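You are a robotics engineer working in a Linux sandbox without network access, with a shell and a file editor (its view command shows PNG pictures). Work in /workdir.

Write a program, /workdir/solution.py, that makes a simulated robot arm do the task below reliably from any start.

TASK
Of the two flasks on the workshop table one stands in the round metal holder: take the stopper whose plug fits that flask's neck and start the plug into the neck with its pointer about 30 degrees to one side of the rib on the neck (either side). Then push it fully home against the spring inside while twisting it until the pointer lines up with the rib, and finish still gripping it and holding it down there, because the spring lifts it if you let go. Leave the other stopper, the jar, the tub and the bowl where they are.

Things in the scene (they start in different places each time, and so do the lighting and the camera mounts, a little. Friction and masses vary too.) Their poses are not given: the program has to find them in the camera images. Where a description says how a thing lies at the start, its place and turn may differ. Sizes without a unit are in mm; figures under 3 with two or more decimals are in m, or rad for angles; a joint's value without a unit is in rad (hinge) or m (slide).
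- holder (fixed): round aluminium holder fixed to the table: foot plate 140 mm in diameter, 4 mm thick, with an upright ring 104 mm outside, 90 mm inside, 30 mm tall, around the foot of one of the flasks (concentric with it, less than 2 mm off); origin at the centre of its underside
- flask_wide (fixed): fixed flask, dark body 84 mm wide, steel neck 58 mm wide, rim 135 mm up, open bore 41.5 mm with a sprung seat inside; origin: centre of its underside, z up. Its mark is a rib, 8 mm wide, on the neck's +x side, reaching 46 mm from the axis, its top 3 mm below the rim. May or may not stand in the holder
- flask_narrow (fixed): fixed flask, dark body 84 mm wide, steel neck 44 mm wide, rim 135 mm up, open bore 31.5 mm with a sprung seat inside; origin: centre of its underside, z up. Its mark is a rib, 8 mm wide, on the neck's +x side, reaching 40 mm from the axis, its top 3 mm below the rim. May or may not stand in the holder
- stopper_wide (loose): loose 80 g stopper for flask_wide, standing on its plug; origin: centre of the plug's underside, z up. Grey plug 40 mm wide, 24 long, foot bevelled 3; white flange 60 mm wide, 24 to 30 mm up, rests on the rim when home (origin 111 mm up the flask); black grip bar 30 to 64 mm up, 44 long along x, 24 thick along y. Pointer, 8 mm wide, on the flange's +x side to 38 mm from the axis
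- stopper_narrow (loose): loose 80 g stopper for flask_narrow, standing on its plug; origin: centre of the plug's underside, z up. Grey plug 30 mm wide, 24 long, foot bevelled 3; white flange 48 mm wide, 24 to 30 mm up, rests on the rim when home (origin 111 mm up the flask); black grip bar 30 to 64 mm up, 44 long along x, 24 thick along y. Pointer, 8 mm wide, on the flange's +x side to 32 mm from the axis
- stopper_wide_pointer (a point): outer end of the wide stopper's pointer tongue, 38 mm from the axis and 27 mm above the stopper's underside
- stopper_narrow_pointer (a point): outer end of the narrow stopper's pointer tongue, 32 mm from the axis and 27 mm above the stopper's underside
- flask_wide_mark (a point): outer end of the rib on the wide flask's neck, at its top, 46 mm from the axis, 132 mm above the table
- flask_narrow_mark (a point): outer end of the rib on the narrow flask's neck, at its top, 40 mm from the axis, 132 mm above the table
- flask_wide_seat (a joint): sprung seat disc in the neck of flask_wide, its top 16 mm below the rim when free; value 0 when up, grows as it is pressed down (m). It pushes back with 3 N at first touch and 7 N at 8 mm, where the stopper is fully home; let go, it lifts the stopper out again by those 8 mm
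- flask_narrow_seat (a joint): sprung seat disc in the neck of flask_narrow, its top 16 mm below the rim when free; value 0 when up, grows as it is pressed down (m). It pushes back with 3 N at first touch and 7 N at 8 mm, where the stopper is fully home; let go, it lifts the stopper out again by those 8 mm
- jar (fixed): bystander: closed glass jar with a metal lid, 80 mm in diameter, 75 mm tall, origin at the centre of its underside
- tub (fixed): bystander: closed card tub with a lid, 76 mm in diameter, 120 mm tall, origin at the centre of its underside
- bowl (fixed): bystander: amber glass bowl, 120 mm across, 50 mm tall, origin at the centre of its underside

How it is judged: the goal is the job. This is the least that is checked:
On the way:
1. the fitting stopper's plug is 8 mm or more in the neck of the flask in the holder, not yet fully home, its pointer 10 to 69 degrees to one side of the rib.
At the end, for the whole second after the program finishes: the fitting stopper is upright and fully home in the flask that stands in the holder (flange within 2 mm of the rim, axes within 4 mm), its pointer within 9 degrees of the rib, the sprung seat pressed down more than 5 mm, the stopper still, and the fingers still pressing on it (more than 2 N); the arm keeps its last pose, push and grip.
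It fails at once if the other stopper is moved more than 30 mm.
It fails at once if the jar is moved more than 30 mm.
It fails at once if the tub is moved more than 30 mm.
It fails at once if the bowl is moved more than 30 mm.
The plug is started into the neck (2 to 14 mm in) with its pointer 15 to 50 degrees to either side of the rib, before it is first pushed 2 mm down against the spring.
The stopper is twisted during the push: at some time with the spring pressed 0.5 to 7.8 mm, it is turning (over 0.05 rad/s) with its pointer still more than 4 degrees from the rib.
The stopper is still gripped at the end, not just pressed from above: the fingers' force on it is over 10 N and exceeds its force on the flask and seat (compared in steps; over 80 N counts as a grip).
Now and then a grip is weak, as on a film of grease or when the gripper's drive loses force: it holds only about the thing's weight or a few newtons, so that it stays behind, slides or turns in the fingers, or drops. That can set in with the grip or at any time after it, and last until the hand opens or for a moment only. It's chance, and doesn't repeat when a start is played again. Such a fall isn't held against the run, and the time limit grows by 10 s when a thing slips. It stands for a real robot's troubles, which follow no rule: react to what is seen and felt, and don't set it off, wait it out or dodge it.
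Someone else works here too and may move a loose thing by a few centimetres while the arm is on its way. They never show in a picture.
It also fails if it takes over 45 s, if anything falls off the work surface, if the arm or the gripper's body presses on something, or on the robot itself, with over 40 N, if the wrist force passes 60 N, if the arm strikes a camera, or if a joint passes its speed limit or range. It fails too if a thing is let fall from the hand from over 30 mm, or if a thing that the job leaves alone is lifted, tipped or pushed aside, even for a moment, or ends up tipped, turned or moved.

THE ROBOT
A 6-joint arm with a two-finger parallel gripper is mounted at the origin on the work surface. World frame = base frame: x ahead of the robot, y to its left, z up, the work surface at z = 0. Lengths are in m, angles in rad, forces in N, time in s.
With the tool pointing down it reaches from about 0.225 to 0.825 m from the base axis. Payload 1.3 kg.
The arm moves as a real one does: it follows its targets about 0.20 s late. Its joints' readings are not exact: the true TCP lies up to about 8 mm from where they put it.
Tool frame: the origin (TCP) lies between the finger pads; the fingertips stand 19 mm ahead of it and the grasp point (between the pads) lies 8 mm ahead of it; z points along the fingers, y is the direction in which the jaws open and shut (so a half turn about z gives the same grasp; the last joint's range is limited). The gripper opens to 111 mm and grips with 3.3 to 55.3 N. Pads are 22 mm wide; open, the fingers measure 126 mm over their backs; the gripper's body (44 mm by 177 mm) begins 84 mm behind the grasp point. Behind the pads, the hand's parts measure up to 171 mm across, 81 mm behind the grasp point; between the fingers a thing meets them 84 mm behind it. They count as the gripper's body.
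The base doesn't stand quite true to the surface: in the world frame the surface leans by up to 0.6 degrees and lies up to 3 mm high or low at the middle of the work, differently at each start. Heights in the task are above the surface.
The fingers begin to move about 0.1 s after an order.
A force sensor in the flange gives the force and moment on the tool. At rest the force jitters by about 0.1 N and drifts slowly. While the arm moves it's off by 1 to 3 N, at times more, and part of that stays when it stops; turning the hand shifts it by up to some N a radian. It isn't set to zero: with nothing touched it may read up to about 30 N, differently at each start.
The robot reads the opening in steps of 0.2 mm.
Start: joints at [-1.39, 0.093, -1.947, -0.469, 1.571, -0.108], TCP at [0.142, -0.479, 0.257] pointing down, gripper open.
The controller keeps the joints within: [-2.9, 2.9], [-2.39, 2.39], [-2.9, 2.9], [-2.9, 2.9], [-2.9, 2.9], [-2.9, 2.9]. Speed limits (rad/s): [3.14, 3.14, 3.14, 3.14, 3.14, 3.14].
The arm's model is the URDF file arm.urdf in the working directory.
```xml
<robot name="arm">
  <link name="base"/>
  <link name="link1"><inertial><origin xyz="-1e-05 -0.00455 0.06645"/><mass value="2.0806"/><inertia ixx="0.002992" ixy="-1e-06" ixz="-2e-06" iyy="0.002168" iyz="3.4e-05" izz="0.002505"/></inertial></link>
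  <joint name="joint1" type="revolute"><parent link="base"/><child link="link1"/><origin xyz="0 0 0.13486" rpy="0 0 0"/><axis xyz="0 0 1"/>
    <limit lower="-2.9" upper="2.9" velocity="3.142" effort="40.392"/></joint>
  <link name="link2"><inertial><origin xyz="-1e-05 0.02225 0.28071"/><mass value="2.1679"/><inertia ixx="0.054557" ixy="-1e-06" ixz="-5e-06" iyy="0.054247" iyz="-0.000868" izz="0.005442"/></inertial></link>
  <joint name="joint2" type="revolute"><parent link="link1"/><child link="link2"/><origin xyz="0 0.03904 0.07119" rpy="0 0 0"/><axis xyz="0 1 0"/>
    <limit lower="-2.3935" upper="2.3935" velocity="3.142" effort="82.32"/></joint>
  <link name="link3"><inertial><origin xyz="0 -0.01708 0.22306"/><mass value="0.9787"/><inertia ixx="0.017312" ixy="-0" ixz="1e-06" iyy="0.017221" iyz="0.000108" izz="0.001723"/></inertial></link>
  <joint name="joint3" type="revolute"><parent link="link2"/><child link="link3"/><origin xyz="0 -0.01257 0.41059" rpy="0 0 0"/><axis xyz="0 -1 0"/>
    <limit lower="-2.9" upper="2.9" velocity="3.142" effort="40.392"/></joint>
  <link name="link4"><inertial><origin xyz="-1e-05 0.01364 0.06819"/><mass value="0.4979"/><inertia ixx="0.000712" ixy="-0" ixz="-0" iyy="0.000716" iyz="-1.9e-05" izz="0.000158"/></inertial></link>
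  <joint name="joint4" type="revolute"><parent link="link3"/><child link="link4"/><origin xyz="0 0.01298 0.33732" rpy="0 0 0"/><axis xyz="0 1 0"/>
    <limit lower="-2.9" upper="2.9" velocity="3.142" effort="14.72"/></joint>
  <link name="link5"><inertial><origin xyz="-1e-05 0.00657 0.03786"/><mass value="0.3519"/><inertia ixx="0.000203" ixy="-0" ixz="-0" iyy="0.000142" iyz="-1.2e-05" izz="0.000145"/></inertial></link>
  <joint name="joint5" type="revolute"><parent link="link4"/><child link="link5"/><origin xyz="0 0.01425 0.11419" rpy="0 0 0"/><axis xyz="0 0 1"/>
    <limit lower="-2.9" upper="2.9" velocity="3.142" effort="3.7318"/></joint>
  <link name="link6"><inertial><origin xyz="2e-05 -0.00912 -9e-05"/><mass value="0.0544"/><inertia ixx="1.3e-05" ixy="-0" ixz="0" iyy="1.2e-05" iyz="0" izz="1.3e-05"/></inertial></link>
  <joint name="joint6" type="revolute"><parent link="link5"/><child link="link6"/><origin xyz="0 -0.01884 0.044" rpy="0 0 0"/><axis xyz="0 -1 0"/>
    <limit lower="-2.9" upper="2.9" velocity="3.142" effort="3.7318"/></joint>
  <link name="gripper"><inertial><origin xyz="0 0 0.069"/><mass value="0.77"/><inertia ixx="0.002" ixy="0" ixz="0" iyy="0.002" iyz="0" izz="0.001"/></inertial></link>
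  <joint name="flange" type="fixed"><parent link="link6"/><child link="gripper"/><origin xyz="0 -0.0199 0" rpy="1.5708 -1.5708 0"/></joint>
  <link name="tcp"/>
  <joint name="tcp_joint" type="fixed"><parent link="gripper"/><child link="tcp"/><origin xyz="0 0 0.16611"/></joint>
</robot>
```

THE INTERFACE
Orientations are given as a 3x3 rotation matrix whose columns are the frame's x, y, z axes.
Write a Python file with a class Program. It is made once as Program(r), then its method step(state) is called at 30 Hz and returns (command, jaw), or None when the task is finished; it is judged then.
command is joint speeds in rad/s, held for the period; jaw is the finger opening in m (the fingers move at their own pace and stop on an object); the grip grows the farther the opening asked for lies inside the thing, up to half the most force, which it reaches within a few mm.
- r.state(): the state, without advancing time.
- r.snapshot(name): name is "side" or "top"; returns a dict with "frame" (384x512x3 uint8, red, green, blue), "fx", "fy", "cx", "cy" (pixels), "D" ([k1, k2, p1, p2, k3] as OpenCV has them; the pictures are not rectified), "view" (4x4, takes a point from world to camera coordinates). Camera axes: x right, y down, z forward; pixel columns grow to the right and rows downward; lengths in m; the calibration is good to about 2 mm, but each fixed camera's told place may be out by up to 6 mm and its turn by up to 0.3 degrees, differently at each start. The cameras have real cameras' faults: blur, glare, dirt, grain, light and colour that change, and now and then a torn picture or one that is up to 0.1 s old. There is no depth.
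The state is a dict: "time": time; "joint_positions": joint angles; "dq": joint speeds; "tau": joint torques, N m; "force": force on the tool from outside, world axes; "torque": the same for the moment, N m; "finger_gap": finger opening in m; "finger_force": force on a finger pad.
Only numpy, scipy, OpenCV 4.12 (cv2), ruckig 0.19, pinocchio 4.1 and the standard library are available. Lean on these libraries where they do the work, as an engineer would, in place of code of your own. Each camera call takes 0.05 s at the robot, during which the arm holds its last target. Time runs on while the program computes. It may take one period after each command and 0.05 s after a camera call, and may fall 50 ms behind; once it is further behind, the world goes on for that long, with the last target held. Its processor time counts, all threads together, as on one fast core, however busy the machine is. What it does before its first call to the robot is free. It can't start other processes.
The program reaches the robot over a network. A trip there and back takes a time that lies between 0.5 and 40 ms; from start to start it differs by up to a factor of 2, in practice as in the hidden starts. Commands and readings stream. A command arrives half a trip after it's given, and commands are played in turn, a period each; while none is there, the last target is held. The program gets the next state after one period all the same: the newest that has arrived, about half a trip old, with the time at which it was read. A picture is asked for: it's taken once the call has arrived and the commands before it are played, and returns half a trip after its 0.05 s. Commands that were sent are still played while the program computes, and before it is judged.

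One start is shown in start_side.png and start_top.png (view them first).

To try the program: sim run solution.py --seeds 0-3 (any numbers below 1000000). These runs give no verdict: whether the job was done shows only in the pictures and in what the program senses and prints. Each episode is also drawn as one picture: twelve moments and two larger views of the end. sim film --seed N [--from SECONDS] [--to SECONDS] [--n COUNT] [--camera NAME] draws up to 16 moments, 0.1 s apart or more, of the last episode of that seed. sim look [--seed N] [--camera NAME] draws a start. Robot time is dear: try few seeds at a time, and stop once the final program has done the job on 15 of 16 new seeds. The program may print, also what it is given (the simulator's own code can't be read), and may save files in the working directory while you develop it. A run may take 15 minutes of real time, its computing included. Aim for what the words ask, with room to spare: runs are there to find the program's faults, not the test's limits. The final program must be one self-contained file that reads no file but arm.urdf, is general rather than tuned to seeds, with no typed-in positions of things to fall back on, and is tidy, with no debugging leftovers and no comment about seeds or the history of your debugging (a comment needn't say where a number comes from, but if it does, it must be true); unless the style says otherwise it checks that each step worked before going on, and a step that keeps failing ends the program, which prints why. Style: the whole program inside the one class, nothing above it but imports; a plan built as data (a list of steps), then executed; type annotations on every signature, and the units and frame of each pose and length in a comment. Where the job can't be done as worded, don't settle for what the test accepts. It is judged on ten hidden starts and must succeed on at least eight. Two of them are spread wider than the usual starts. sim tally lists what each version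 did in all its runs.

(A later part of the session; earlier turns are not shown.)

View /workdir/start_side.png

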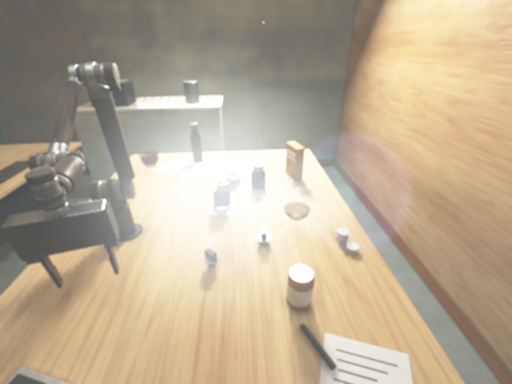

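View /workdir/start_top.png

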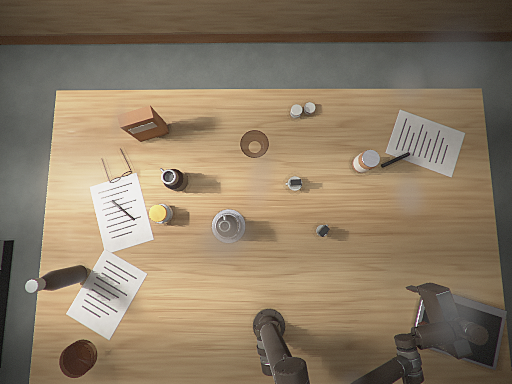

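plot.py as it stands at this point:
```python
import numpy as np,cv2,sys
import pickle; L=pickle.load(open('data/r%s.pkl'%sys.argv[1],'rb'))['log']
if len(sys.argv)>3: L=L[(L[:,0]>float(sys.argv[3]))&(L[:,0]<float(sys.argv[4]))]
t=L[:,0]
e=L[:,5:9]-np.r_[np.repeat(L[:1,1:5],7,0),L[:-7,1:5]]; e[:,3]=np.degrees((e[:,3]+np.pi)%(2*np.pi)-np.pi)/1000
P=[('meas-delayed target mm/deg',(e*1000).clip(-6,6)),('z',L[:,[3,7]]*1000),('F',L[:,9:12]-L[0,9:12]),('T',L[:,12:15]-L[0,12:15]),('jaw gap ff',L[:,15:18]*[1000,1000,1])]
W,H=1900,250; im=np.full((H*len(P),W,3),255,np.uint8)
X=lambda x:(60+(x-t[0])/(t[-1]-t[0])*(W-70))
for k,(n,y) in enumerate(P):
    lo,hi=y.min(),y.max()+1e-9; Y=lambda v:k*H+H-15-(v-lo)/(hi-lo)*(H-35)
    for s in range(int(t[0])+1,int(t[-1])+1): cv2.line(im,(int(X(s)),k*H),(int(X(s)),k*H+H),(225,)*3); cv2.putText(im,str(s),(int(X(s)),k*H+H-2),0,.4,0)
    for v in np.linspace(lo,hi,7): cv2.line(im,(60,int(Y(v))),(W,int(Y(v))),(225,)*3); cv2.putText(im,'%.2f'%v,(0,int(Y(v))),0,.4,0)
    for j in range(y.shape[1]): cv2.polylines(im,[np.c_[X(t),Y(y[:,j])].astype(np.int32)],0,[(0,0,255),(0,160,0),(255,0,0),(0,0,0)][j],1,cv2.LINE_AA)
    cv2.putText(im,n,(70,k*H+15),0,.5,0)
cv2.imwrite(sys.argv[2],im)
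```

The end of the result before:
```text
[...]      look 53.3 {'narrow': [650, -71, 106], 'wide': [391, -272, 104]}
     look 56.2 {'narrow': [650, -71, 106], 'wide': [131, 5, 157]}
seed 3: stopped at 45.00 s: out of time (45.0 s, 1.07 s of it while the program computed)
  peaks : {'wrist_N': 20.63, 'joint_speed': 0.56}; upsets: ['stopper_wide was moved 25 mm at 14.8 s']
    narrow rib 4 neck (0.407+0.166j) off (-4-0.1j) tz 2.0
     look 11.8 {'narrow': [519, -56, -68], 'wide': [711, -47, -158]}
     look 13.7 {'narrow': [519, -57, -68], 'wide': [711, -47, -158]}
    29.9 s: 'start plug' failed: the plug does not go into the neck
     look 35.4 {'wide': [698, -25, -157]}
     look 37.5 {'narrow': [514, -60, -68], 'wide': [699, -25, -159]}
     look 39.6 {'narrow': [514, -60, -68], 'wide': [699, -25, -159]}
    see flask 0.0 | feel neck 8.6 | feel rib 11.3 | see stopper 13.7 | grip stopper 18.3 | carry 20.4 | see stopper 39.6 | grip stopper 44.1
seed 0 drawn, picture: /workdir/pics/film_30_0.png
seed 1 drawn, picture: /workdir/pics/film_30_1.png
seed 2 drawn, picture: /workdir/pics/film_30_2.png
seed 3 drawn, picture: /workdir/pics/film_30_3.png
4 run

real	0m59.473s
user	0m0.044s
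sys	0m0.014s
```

```bash
cd /workdir; python3 plot.py 1 a.png 14 60; python3 plot.py 3 b.png 14 36; python3 plot.py 2 c.png 14 54
```

View /workdir/a.png

View /workdir/b.png

View /workdir/c.png

View /workdir/pics/film_30_1.png

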